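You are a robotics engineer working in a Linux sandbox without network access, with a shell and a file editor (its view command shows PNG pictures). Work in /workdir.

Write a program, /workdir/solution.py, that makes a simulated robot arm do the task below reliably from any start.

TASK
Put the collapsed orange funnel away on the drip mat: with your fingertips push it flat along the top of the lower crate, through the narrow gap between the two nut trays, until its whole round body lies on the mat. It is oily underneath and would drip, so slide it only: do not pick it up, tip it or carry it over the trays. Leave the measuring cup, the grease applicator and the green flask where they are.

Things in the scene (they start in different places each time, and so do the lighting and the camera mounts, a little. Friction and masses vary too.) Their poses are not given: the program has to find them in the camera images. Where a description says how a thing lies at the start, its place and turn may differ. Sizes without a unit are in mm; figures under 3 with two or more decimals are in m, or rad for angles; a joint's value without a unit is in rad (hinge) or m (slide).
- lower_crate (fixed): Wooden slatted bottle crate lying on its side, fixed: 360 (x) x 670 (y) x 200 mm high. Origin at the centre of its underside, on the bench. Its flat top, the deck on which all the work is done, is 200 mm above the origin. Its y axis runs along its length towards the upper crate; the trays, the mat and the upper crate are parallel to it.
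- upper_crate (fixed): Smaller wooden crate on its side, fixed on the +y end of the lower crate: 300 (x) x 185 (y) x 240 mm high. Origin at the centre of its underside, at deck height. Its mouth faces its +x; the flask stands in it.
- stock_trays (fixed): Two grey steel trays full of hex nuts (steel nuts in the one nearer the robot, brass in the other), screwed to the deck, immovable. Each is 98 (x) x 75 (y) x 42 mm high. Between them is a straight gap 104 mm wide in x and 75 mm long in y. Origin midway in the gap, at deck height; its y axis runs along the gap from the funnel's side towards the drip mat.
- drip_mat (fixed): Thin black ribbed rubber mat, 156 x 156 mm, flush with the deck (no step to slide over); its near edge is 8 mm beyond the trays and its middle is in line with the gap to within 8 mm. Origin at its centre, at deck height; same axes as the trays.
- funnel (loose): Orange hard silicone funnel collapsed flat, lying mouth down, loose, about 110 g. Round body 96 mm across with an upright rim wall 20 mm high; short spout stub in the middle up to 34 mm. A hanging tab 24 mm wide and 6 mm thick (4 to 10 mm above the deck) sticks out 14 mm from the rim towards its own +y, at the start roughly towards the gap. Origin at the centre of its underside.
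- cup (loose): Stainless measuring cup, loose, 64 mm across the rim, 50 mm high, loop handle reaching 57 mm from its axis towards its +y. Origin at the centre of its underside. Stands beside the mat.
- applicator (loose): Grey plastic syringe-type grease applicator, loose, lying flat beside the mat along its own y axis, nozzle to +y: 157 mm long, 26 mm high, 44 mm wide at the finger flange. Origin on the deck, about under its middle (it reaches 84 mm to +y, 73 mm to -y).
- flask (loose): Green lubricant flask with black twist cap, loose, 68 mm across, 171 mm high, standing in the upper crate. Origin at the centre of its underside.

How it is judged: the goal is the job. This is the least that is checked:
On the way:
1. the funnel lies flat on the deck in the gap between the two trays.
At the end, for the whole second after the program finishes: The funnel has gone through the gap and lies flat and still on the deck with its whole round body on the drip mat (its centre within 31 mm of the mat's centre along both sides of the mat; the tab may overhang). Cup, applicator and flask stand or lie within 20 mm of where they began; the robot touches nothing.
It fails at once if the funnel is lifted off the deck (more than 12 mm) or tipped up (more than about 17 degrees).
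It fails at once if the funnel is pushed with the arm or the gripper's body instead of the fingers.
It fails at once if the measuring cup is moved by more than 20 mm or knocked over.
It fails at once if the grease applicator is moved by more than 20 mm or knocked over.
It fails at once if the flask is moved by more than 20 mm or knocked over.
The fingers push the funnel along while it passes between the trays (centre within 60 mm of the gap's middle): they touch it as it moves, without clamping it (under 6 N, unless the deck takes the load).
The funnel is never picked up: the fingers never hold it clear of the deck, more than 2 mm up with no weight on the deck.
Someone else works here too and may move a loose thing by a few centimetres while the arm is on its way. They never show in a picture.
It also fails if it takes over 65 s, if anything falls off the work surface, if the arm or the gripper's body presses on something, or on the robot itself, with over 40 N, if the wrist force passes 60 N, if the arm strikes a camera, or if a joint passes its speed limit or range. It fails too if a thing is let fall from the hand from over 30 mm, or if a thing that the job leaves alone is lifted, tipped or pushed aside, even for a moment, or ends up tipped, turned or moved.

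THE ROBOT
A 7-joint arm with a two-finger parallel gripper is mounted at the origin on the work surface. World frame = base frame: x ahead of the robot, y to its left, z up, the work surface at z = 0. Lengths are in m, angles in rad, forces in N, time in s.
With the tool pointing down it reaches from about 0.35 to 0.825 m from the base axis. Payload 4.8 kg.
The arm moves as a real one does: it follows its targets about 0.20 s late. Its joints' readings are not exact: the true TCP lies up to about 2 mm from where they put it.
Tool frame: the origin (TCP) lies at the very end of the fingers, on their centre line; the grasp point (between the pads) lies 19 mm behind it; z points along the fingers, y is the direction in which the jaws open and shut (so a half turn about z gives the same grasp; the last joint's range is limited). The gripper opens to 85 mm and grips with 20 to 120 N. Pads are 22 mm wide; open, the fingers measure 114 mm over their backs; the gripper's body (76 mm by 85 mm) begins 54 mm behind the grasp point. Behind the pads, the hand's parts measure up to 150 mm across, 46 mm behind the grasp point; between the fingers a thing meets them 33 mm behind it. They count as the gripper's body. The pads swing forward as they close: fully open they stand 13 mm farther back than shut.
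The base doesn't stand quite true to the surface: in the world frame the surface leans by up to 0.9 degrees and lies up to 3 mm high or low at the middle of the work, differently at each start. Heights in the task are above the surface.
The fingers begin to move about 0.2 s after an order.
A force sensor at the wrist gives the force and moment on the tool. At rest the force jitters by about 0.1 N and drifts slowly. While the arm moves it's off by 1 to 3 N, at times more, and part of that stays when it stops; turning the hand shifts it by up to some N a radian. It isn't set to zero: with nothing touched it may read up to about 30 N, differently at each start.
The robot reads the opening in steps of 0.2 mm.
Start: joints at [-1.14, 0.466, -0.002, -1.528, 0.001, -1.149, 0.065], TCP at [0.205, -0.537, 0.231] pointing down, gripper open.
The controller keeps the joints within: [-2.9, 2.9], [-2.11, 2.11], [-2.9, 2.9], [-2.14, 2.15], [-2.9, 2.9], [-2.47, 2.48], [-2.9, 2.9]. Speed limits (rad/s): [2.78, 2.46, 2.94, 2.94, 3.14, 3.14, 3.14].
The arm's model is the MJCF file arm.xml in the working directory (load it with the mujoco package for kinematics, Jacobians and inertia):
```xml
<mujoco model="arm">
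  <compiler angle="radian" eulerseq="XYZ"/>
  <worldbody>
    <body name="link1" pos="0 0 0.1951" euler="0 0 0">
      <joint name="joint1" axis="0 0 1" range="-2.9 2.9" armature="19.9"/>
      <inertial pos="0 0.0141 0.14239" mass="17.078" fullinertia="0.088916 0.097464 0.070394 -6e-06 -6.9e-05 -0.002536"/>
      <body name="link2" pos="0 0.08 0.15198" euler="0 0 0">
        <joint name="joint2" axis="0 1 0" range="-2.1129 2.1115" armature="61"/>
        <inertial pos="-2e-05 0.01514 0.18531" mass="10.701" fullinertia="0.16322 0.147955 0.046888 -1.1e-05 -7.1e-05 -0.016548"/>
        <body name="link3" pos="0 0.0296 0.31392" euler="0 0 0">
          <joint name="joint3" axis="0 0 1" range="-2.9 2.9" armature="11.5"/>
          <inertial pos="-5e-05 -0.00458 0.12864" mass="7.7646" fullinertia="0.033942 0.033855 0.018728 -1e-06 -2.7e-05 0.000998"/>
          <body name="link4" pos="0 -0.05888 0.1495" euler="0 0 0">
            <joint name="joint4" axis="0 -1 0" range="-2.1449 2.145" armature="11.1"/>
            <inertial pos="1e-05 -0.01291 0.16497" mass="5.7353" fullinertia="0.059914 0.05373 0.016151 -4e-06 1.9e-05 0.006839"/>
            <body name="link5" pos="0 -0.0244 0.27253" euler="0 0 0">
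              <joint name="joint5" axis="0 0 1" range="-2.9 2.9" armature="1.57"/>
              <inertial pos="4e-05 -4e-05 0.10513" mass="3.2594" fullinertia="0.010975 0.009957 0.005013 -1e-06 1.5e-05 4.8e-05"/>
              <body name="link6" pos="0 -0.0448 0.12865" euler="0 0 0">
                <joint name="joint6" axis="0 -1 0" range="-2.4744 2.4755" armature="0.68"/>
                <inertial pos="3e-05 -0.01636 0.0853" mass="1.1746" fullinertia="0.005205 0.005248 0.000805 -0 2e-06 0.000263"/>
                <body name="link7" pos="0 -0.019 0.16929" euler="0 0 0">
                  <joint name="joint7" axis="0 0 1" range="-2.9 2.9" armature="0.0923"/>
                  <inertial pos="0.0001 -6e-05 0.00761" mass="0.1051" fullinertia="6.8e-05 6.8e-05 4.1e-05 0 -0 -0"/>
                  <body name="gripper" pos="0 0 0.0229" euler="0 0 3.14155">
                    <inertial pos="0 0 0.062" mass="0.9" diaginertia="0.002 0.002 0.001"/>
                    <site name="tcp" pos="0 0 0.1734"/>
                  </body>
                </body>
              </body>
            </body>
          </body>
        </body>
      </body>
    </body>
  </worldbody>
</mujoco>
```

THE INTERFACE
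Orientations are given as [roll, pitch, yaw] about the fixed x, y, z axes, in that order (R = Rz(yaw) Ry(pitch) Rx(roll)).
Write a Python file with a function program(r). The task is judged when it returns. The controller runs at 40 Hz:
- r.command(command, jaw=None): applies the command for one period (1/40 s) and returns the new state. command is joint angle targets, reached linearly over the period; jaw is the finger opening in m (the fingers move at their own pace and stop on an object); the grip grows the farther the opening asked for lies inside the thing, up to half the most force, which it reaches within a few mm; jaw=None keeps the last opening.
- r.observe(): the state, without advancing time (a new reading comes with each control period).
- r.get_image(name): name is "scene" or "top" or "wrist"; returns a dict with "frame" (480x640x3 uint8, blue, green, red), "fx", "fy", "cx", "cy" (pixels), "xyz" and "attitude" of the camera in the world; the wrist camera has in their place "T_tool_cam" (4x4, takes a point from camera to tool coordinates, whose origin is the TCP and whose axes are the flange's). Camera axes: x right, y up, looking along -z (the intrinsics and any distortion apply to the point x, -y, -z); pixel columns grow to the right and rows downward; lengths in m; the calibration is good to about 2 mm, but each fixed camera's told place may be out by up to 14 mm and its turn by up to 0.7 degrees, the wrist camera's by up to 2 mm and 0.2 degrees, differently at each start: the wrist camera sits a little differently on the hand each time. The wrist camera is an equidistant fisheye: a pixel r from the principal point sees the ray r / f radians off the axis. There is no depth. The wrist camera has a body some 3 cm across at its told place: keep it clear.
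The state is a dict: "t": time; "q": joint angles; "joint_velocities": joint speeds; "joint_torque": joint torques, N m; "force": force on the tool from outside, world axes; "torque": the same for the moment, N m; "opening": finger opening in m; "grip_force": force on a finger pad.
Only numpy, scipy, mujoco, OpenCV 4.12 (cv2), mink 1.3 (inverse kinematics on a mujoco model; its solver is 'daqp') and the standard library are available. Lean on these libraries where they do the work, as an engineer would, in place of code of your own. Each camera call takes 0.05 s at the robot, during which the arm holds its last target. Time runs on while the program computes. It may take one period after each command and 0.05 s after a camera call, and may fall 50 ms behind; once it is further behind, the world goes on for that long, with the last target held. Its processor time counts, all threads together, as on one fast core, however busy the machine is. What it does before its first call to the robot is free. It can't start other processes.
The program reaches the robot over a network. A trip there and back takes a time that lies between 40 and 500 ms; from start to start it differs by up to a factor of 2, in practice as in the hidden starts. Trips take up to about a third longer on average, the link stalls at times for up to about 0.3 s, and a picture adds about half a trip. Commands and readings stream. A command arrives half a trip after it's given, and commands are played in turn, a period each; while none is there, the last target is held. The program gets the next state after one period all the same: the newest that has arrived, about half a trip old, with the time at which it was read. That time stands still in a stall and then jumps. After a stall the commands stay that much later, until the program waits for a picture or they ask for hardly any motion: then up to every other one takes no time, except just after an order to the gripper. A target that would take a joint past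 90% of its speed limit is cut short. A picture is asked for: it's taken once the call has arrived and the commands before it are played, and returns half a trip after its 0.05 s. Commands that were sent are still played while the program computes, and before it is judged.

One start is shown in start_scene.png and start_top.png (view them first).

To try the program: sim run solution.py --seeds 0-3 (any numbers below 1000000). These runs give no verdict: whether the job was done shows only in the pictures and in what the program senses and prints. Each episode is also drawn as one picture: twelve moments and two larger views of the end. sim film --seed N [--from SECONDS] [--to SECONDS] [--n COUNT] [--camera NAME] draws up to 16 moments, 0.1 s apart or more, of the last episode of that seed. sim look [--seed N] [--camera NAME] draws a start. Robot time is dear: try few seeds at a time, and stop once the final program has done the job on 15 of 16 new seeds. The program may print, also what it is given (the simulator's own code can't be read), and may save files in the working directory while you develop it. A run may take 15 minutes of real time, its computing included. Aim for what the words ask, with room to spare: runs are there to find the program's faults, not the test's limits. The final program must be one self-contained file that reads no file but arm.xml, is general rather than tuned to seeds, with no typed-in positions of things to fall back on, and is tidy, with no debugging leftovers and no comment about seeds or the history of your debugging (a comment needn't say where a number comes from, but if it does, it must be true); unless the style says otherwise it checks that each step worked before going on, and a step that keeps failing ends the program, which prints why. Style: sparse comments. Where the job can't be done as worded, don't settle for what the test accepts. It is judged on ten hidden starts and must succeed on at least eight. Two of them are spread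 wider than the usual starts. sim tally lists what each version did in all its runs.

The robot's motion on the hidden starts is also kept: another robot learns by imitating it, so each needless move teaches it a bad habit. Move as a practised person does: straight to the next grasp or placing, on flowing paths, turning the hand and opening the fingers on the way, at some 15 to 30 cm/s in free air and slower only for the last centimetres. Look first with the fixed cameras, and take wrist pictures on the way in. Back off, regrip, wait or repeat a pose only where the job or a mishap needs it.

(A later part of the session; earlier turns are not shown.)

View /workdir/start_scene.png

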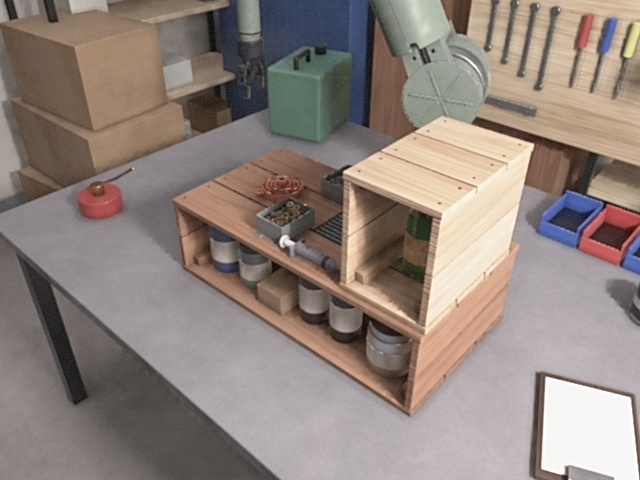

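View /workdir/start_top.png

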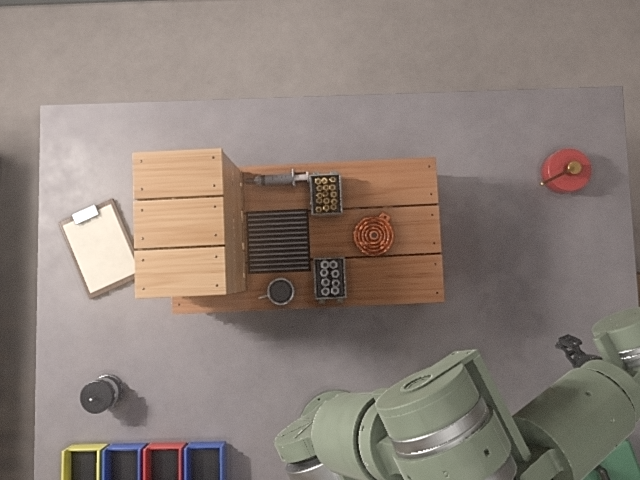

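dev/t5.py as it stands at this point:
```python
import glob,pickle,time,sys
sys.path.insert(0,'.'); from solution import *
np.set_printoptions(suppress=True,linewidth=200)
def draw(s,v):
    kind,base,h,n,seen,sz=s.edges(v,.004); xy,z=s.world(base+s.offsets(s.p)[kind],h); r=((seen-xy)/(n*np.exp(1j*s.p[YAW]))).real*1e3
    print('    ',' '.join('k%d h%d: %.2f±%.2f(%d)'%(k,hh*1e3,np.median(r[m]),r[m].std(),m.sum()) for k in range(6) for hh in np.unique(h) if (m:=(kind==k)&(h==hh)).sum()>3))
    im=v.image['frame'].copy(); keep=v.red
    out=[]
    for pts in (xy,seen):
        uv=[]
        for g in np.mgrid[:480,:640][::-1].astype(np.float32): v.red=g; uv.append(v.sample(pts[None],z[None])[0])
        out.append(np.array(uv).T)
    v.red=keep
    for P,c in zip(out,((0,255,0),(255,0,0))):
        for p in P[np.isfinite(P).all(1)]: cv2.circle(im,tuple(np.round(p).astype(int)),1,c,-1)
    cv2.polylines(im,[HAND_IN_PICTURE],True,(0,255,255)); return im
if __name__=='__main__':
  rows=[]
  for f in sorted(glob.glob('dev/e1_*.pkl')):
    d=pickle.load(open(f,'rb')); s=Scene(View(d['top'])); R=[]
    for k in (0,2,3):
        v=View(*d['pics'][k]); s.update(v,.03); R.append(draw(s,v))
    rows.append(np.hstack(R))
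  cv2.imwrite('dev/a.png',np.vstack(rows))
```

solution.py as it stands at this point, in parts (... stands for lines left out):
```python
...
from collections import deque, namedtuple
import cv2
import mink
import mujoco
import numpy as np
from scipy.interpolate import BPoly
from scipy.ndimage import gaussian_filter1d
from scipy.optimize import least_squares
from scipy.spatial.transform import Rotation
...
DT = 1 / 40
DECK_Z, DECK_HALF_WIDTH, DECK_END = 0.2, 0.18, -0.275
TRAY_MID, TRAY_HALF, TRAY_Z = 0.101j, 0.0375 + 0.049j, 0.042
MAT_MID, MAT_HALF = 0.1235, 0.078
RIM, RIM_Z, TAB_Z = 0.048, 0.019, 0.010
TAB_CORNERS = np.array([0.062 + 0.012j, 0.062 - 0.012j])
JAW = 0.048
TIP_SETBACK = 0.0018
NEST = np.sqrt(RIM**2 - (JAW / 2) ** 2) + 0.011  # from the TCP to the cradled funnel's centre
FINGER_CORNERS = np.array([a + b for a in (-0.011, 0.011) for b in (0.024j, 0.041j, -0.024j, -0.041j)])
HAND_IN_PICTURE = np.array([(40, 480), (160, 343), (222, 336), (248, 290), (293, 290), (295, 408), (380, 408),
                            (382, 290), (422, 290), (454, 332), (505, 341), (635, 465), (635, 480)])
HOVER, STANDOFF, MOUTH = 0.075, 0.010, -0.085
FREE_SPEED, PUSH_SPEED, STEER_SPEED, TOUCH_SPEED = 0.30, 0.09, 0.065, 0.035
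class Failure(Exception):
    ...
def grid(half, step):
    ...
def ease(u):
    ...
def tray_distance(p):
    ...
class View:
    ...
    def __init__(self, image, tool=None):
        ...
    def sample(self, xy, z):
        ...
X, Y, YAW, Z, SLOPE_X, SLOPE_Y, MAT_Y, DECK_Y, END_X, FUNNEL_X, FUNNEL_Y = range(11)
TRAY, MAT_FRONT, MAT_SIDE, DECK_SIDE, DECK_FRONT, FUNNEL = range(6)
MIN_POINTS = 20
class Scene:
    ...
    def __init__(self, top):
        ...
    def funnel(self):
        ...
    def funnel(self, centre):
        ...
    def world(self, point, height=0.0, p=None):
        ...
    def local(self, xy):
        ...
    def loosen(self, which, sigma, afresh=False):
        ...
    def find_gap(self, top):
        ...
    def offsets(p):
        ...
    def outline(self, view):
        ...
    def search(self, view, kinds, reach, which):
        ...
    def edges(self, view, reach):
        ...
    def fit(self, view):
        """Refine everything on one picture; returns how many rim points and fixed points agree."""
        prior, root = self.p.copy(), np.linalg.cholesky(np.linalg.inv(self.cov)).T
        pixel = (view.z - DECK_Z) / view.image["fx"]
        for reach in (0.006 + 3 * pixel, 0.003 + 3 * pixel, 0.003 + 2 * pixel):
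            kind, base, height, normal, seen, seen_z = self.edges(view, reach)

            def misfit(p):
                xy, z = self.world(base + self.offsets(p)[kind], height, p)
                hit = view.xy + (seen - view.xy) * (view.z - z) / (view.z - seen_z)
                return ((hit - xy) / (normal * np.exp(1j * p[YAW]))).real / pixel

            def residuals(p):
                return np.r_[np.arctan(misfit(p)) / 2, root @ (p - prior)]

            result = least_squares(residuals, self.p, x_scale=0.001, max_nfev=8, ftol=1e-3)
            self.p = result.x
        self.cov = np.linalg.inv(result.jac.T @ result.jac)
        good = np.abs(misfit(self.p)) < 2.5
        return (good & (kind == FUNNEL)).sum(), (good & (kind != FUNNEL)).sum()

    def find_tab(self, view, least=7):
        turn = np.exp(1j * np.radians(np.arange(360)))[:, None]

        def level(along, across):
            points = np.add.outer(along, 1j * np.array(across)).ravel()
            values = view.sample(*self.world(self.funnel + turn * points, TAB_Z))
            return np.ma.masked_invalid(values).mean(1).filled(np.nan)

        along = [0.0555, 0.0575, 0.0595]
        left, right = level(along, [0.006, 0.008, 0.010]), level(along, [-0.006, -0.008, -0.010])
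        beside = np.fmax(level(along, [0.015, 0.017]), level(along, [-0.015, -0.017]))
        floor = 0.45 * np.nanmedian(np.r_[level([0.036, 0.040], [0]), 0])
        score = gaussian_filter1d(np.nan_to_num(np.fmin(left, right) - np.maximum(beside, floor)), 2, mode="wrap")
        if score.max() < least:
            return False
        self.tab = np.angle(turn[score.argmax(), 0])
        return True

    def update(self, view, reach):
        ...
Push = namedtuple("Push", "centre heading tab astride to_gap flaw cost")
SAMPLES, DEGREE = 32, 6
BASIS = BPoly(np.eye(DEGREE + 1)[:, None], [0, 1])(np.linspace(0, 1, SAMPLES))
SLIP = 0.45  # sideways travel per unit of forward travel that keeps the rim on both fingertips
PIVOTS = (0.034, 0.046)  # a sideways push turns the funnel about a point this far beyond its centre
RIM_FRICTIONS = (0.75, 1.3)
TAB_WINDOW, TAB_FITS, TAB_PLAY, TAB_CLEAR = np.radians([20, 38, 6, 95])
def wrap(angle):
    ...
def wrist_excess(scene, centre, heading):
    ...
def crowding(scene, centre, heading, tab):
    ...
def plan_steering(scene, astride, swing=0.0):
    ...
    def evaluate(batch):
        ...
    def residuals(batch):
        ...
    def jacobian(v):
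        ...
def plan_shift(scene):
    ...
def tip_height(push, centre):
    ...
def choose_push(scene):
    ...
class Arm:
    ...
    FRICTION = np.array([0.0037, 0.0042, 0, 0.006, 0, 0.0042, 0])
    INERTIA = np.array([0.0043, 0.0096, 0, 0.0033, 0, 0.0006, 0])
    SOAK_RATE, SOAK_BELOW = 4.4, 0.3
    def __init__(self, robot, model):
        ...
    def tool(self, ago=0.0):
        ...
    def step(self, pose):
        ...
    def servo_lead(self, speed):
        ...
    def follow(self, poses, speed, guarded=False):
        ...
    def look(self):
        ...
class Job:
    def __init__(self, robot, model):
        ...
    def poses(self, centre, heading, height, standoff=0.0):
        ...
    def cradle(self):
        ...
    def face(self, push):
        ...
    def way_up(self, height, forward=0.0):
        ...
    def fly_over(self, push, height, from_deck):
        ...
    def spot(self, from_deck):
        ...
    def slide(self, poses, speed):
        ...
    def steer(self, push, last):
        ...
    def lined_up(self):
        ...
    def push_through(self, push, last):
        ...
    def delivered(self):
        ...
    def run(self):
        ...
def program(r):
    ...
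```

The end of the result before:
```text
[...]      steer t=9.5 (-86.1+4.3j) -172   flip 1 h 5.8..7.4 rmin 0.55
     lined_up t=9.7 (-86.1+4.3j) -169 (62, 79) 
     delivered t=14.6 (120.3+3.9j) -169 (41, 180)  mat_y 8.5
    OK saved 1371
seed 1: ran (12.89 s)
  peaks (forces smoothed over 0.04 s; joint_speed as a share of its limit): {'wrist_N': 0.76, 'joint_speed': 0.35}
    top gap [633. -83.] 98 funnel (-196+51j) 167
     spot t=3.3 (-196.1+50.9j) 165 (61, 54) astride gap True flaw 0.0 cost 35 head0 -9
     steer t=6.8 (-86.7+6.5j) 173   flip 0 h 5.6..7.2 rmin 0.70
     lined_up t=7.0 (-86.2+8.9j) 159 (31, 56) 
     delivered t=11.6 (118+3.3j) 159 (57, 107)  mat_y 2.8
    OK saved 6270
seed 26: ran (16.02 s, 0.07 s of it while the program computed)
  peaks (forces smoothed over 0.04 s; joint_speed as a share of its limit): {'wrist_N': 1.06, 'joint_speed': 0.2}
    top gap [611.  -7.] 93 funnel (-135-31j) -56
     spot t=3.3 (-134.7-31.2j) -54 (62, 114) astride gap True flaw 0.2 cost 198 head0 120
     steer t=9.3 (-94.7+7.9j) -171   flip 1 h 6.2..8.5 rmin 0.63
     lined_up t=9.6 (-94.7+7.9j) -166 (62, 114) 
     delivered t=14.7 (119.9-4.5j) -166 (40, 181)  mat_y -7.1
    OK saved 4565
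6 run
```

```bash
cd /workdir; cat > dev/vw.py <<'E'
import sys,pickle; sys.path[:0]=['.','dev']
from solution import *
from t5 import draw
rows=[]
for k in sys.argv[1:]:
    D=pickle.load(open('dev/run_%s.pkl'%k,'rb')); s=Scene(View(D['top'])); R=[]
    for i,(im,T,t) in enumerate(D['views'][:3]):
        s.p=D['ev'][min(i,len(D['ev'])-1)][1]; R.append(draw(s,View(im,T)))
    rows.append(np.hstack(R))
cv2.imwrite('dev/a.png',np.vstack(rows))
E
python dev/vw.py 6270 4210 4565
```

View /workdir/dev/a.png

```bash
cd /workdir; sim run dev/wrap.py --seeds 7,9,11,13,18,27 | grep -v -e printed -e drawn
```

```text
     k3 h0: 0.01±0.31(40) k4 h0: -0.03±0.19(14) k5 h19: 0.06±0.45(64)
     k0 h0: -0.10±1.33(54) k3 h0: 0.35±0.32(25) k5 h19: -0.22±1.14(56)
     k0 h0: -0.10±0.31(46) k1 h0: 0.22±0.11(20) k2 h0: -0.30±0.12(40) k5 h19: -0.07±0.94(64)
     k0 h42: -0.18±0.34(8) k3 h0: -0.01±0.38(20) k4 h0: 0.01±0.61(17) k5 h19: -0.10±0.59(64)
     k0 h0: -0.00±0.11(10) k3 h0: 0.09±0.13(10) k5 h19: -0.16±0.89(50)
     k0 h0: -0.07±0.68(42) k1 h0: -0.19±0.21(20) k2 h0: 0.16±0.16(40) k5 h19: 0.10±0.28(64)
     k0 h0: -0.00±0.37(51) k0 h42: 0.12±0.37(16) k1 h0: 0.20±0.14(17) k2 h0: 0.16±0.11(9) k3 h0: 0.03±0.25(9) k4 h0: 0.08±0.34(12) k5 h19: -0.14±0.46(64)
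     k3 h0: 0.42±1.43(23) k4 h0: -0.49±0.13(20)
     k0 h0: -0.42±0.58(38) k0 h42: -0.17±0.22(80) k1 h0: 0.04±0.08(20) k2 h0: 0.19±0.15(39) k3 h0: 0.13±1.05(4) k5 h19: -0.03±0.14(38)
```

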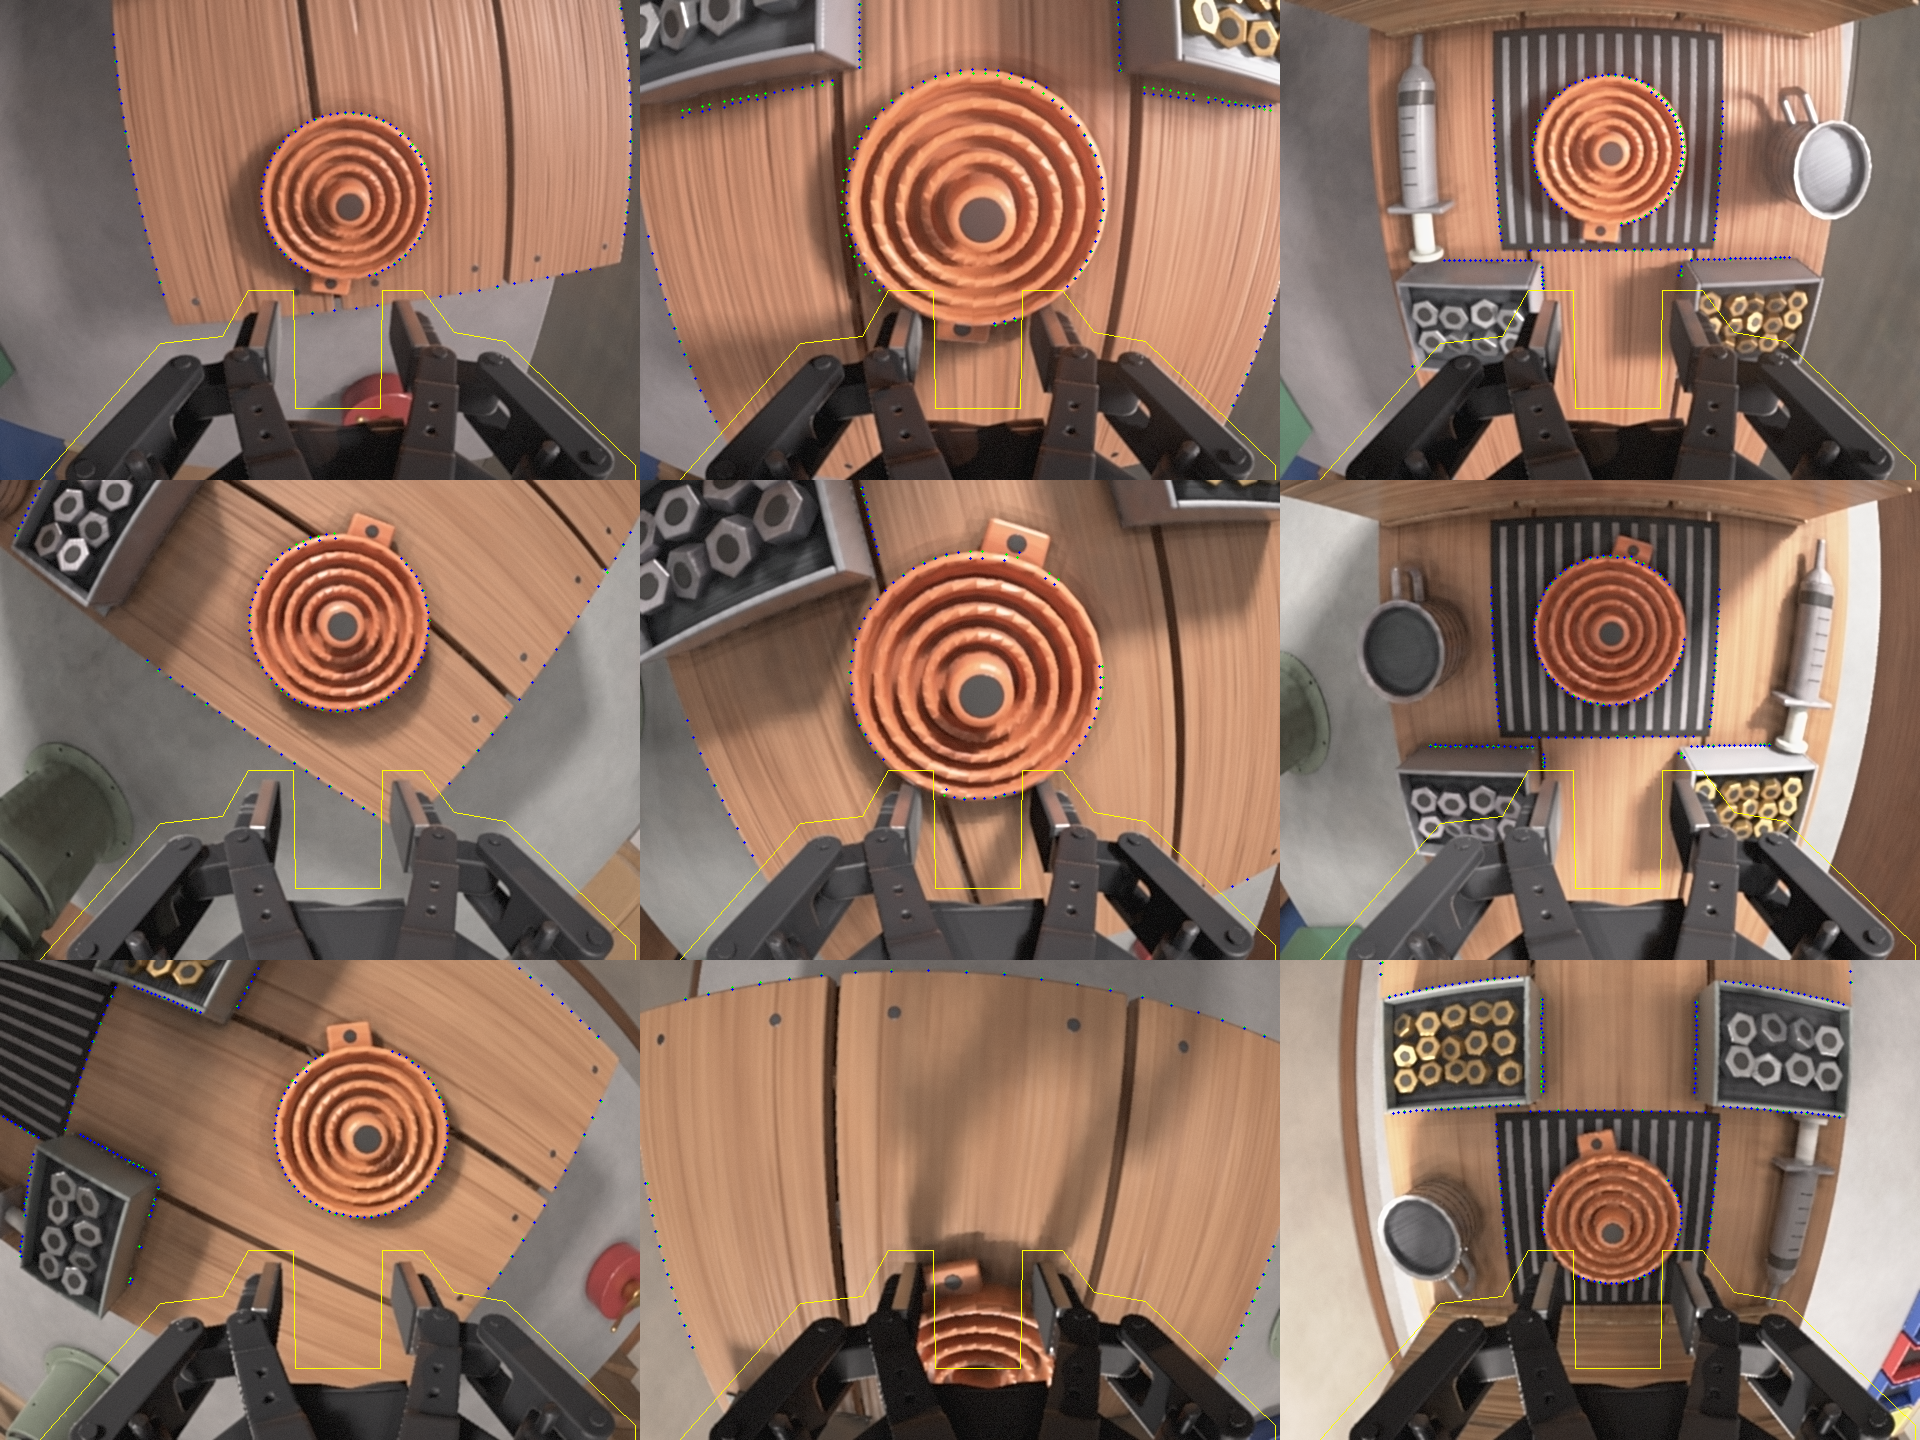

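```text
seed 7: ran (14.11 s, 0.1 s of it while the program computed)
  peaks (forces smoothed over 0.04 s; joint_speed as a share of its limit): {'wrist_N': 0.92, 'joint_speed': 0.29}
    top gap [468. -35.] 86 funnel (-128-51j) 161
     spot t=3.3 (-128.1-51.5j) 162 (64, 74) astride gap True flaw 0.5 cost 150 head0 -12
     steer t=7.3 (-85.5-27.4j) -164   flip 0 h 5.2..7.8 rmin 0.53
     lined_up t=7.5 (-85.6-27.7j) -167 (55, 23) 
     delivered t=12.8 (122.4+2.7j) -167 (63, 103)  mat_y 3.3
    OK saved 1728
seed 9: ran (12.83 s, 0.1 s of it while the program computed)
  peaks (forces smoothed over 0.04 s; joint_speed as a share of its limit): {'wrist_N': 0.66, 'joint_speed': 0.35}
    top gap [ 455. -142.] 95 funnel (-207+67j) 99
     spot t=2.3 (-210.7+64.8j) 99 (63, 73) astride gap True flaw 0.1 cost 73 head0 -75
     steer t=6.7 (-88.2-3.5j) 169   flip 0 h 5.1..7.5 rmin 0.51
     lined_up t=6.9 (-88.4-5.8j) 170 (55, 30) 
     delivered t=11.5 (122.6+2.5j) 170 (63, 93)  mat_y 3.8
    OK saved 2397
seed 11: ran (15.42 s, 0.12 s of it while the program computed)
  peaks (forces smoothed over 0.04 s; joint_speed as a share of its limit): {'wrist_N': 1.04, 'joint_speed': 0.2}
    top gap [408.   3.] 82 funnel (-200-96j) -68
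     spot t=2.8 (-200.5-94.1j) -68 (63, 111) astride gap True flaw 0.1 cost 135 head0 106
     steer t=8.6 (-90.7+2.8j) -169   flip 1 h 6.4..7.5 rmin 0.43
     lined_up t=9.2 (-90.7+2.8j) -167 (63, 111) 
     delivered t=14.1 (119.6-0.2j) -167 (40, 161)  mat_y -2.0
    OK saved 5339
seed 13: ran (13.55 s)
  peaks (forces smoothed over 0.04 s; joint_speed as a share of its limit): {'wrist_N': 0.92, 'joint_speed': 0.23}
    top gap [463.  64.] 86 funnel (-146-53j) 157
     spot t=3.2 (-146.6-51.5j) 157 (64, 75) astride gap True flaw 0.3 cost 92 head0 -17
     steer t=6.8 (-87.6-27.5j) -168   flip 0 h 5.1..7.5 rmin 0.50
     lined_up t=7.2 (-86.9-28.5j) -171 (49, 26) 
     delivered t=12.2 (122.7+0.8j) -171 (63, 88)  mat_y 5.8
    OK saved 9102
seed 18: ran (16.06 s, 0.06 s of it while the program computed)
  peaks (forces smoothed over 0.04 s; joint_speed as a share of its limit): {'wrist_N': 1.02, 'joint_speed': 0.23}
    top gap [550.  76.] 83 funnel (-172+15j) -89
     spot t=3.5 (-173+15.2j) -90 (61, 106) astride gap True flaw 0.3 cost 236 head0 84
     steer t=9.4 (-89.5+18.2j) 179   flip 1 h 5.4..7.3 rmin 0.48
     lined_up t=9.7 (-89.5+18.2j) -177 (61, 106) 
     delivered t=14.7 (120-3.3j) -177 (41, 182)  mat_y -6.3
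    OK saved 5631
seed 27: ran (19.81 s, 0.1 s of it while the program computed)
  peaks (forces smoothed over 0.04 s; joint_speed as a share of its limit): {'wrist_N': 0.64, 'joint_speed': 0.48}
    top gap [ 477. -163.] 87 funnel (-142+22j) 179
     spot t=2.8 (-143.6+21.7j) 177 (64, 50) astride gap True flaw 0.0 cost 12 head0 0
     steer t=5.2 (-86.4+5.4j) 177   flip 0 h 4.8..7.5 rmin 0.55
     lined_up t=5.7 (-86.2+3.6j) 139 (54, 45) FAIL
     spot t=7.4 (-87.4+3.2j) 176 (63, 104) astride gap True flaw 0.0 cost 2 head0 0
     steer t=9.2 (-85.3+2.9j) 176   flip 0 h 8.6..0.0 rmin 0.51
     lined_up t=9.6 (-84.3+2.9j) 139 (54, 45) FAIL
     spot t=11.3 (-85+2.4j) 176 (62, 112) astride gap True flaw 0.0 cost 1 head0 0
     steer t=13.0 (-85+2.4j) 176   flip 0 h 7.1..7.1 rmin 0.51
     lined_up t=13.2 (-83.3+2.4j) 138 (54, 46) FAIL
     spot t=15.2 (-84.2+2.3j) 176 (63, 128) astride gap True flaw 0.0 cost 1 head0 0
     steer t=16.9 (-84.2+2.3j) 176   flip 0 h 6.9..7.3 rmin 0.51
     lined_up t=17.1 (-82.3+2.4j) 138 (54, 45) FAIL
    Stopped the funnel did not reach the mat in four pushes saved 1198
6 run
```

```bash
cd /workdir; cat > dev/t11.py <<'E'
import sys,pickle; sys.path[:0]=['.','dev']
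from solution import *
from t5 import draw
D=pickle.load(open('dev/run_1198.pkl','rb')); s=Scene(View(D['top'])); s.p=D['ev'][1][1]; v=View(*D['views'][1][:2])
a=draw(s,v); r=cv2.cvtColor(np.clip(np.nan_to_num(v.red,nan=10)*2.5,0,255).astype(np.uint8),8)
pol=v.sample(*s.world(s.funnel+np.linspace(.04,.07,200)[:,None]*np.exp(1j*np.radians(np.linspace(0,360,1280))),TAB_Z))
cv2.imwrite('dev/a.png',np.vstack([np.hstack([a,r]),cv2.cvtColor(np.clip(np.nan_to_num(pol,nan=0)*2.5,0,255).astype(np.uint8),8)]))
E
python dev/t11.py
```

View /workdir/dev/a.png

```text
     k0 h0: 0.17±0.13(18) k3 h0: 0.01±0.22(27) k5 h19: 0.03±0.23(54)
```

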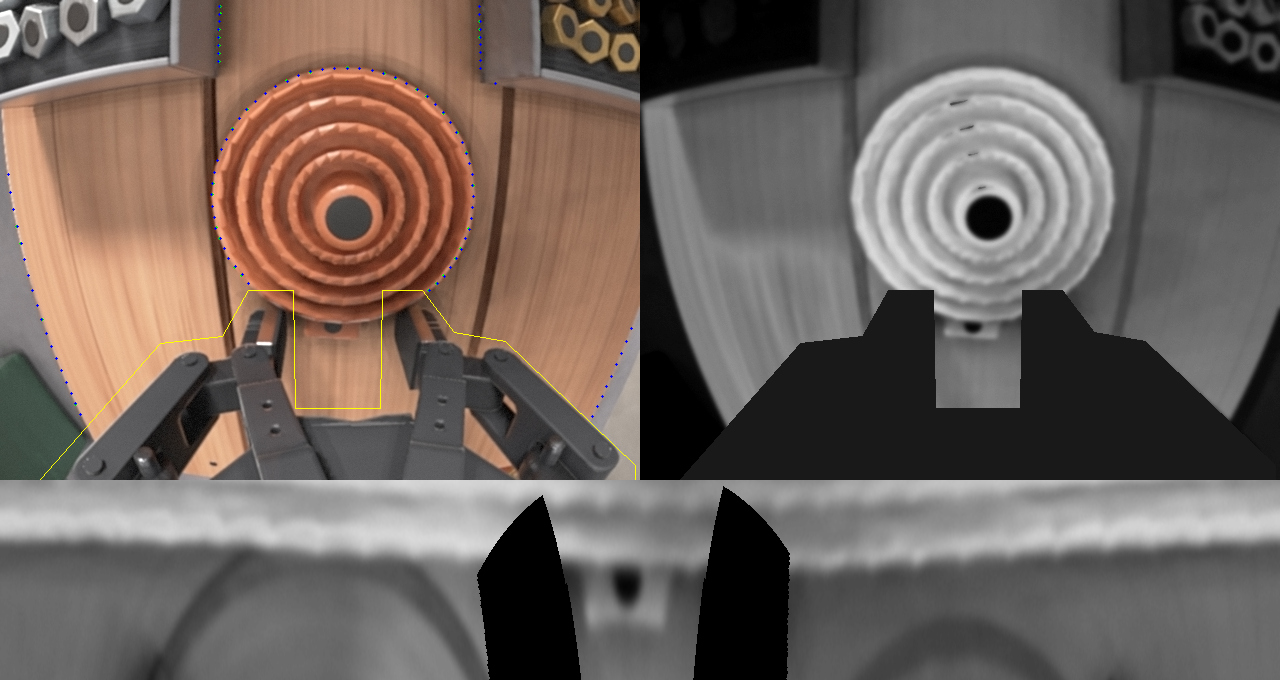

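```bash
cd /workdir; python - <<'E'
s=open('solution.py').read()
a=s.index("        left, right = level(along"); b=s.index("        if score.max() < least:")
s=s[:a]+'''        flap = np.fmin(level(along, [0.006, 0.008, 0.010]), level(along, [-0.006, -0.008, -0.010]))
        beside = np.fmax(level(along, [0.015, 0.017]), level(along, [-0.015, -0.017]))
        floor = 0.45 * np.nanmedian(np.r_[level([0.036, 0.040], [0]), 0])
        hole = np.clip(1 - level([0.0555, 0.057], [-0.0015, 0.0015]) / np.maximum(flap, 1), 0, 1)
        score = gaussian_filter1d(np.nan_to_num((flap - np.maximum(beside, floor)) * (1 + 3 * hole)), 2, mode="wrap")
'''+s[b:]
s=s.replace("least=7","least=15")
s=s.replace("""        for reach in (0.006 + 3 * pixel, 0.003 + 3 * pixel, 0.003 + 2 * pixel):
            kind, base, height, normal, seen, seen_z = self.edges(view, reach)
""","""        for reach, spread in ((0.006, 6), (0.004, 3), (0.003, 1.5)):
            kind, base, height, normal, seen, seen_z = self.edges(view, reach + 2 * pixel)
""").replace("np.arctan(misfit(p)) / 2,","spread * np.arctan(misfit(p) / spread) / 2,")
s=s.replace("good = np.abs(misfit(self.p)) < 2.5","good = np.abs(misfit(self.p)) < 2 + 0.001 / pixel")
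open('solution.py','w').write(s)
E
cat > dev/t12.py <<'E'
import sys,pickle,glob
src=open('solution.py').read().replace("        if score.max() < least:","        self.score=score\n        if score.max() < least:"); exec(src)
np.set_printoptions(suppress=True,linewidth=200)
for f in sorted(glob.glob('dev/run_*.pkl')):
    D=pickle.load(open(f,'rb')); s=Scene(View(D['top'])); L=np.array(D['log']); out=[]
    def rep():
        k=s.score.argmax(); d=np.abs((np.arange(360)-k+180)%360-180); out.append('%4d %3.0f/%2.0f'%(np.degrees(s.tab),s.score[k],s.score[d>25].max()))
    rep(); ev=list(D['ev'])
    for i,(im,T,t) in enumerate(D['views'][:4]):
        v=View(im,T); n=np.searchsorted(L[:,0],t-1e-6); e=[p for m,p in ev if abs(m-n)<=4]
        if i: 
            fl=abs(wrap(L[n-1,4]-s.p[YAW]))>2; c=s.local(complex(*L[n-1,1:3]))+NEST*np.exp(1j*(L[n-1,4]+np.pi*fl-s.p[YAW]))
            s.funnel=complex(*e[0][9:]) if e else c
        if e or not i:
            ok=s.update(v,.07 if i==0 else .02); out.append('[%d dy%.1f dz%.1f]'%(ok,((s.p[0]-p0[0])*1e3 if i else 0),((s.p[3]-p0[3])*1e3 if i else 0)))
            if not i: p0=s.p.copy()
        s.find_tab(v); rep()
    print(f[8:12],' '.join(out))
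E
python dev/t12.py
```

```text
0158   37  12/ 4 [1 dy0.0 dz0.0]   36  56/ 8 [1 dy-0.3 dz0.5]  162  33/ 0 [1 dy-0.8 dz0.9]  169  71/-15  169   8/ 1
0598   50  10/ 2 [1 dy0.0 dz0.0]   50  72/ 1 [1 dy1.2 dz-0.4]   34  83/ 2 [1 dy0.8 dz0.7]   26  81/-21 -136  16/ 2
1130   90   8/ 2 [1 dy0.0 dz0.0]   92  76/-0 [1 dy0.6 dz-0.5]  166  66/ 2 [1 dy1.1 dz-0.2]  177  71/-18
1198  179   6/ 1 [1 dy0.0 dz0.0]  177  51/-0 [1 dy-0.0 dz0.6]  176  44/ 3 [1 dy-0.3 dz0.2]  176  82/ 2 [1 dy-0.0 dz0.7]  176  38/ 7
1312   96   9/ 1 [1 dy0.0 dz0.0]   96  96/-0 [1 dy-1.9 dz0.2]  164  70/ 1 [1 dy-1.9 dz0.6]  169  89/-26  169   3/ 1
1371  -72   6/ 1 [1 dy0.0 dz0.0]  -72  78/ 1 -167  52/ 0 [1 dy-1.7 dz-0.1] -169  93/ 0
1728  161  10/ 1 [1 dy0.0 dz0.0]  162  76/ 0 [1 dy-0.3 dz0.5] -167  48/ 1 [1 dy-0.2 dz1.6]  170  91/-26
1995  -95  12/ 1 [1 dy0.0 dz0.0]  -95  91/-0 -167  44/ 0 [0 dy-2.8 dz0.4] -167 105/ 0 -167   2/ 0
2397   99   8/ 2 [1 dy0.0 dz0.0]   99  59/ 0 [1 dy-0.9 dz-0.5]  169  30/ 1 [1 dy-0.1 dz0.5]  174  88/-20
4210  -72  13/ 1 [1 dy0.0 dz0.0]  -72  73/-0 [1 dy1.4 dz-1.0]  -28  40/ 0 [1 dy0.8 dz-0.9]  -14  77/-25
4565  -55  10/ 2 [1 dy0.0 dz0.0]  -55  71/-0 -166 100/ 0 [1 dy-1.1 dz-1.0] -169  81/ 0
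5170   80  11/ 1 [1 dy0.0 dz0.0]   81  50/-0 [1 dy-0.0 dz0.0] -166  44/ 2 [1 dy0.3 dz0.2]  170 100/-28
5339  -68  11/ 2 [1 dy0.0 dz0.0]  -68  86/-0 -167  55/ 0 [1 dy-0.0 dz0.7] -172  87/ 0
5631  -89  11/ 1 [1 dy0.0 dz0.0]  -90  50/ 3 -177  98/ 0 [1 dy-1.5 dz-0.0] -169  91/ 0
6270  167   8/ 2 [1 dy0.0 dz0.0]  165  60/ 0 [1 dy-0.1 dz1.1]  173  35/ 5 [1 dy-0.8 dz1.1]  175  53/-10
9102  157   7/ 0 [1 dy0.0 dz0.0]  157  77/ 0 [1 dy-0.1 dz0.2] -171  91/ 2 [1 dy-0.7 dz1.0]  170  86/-18
```

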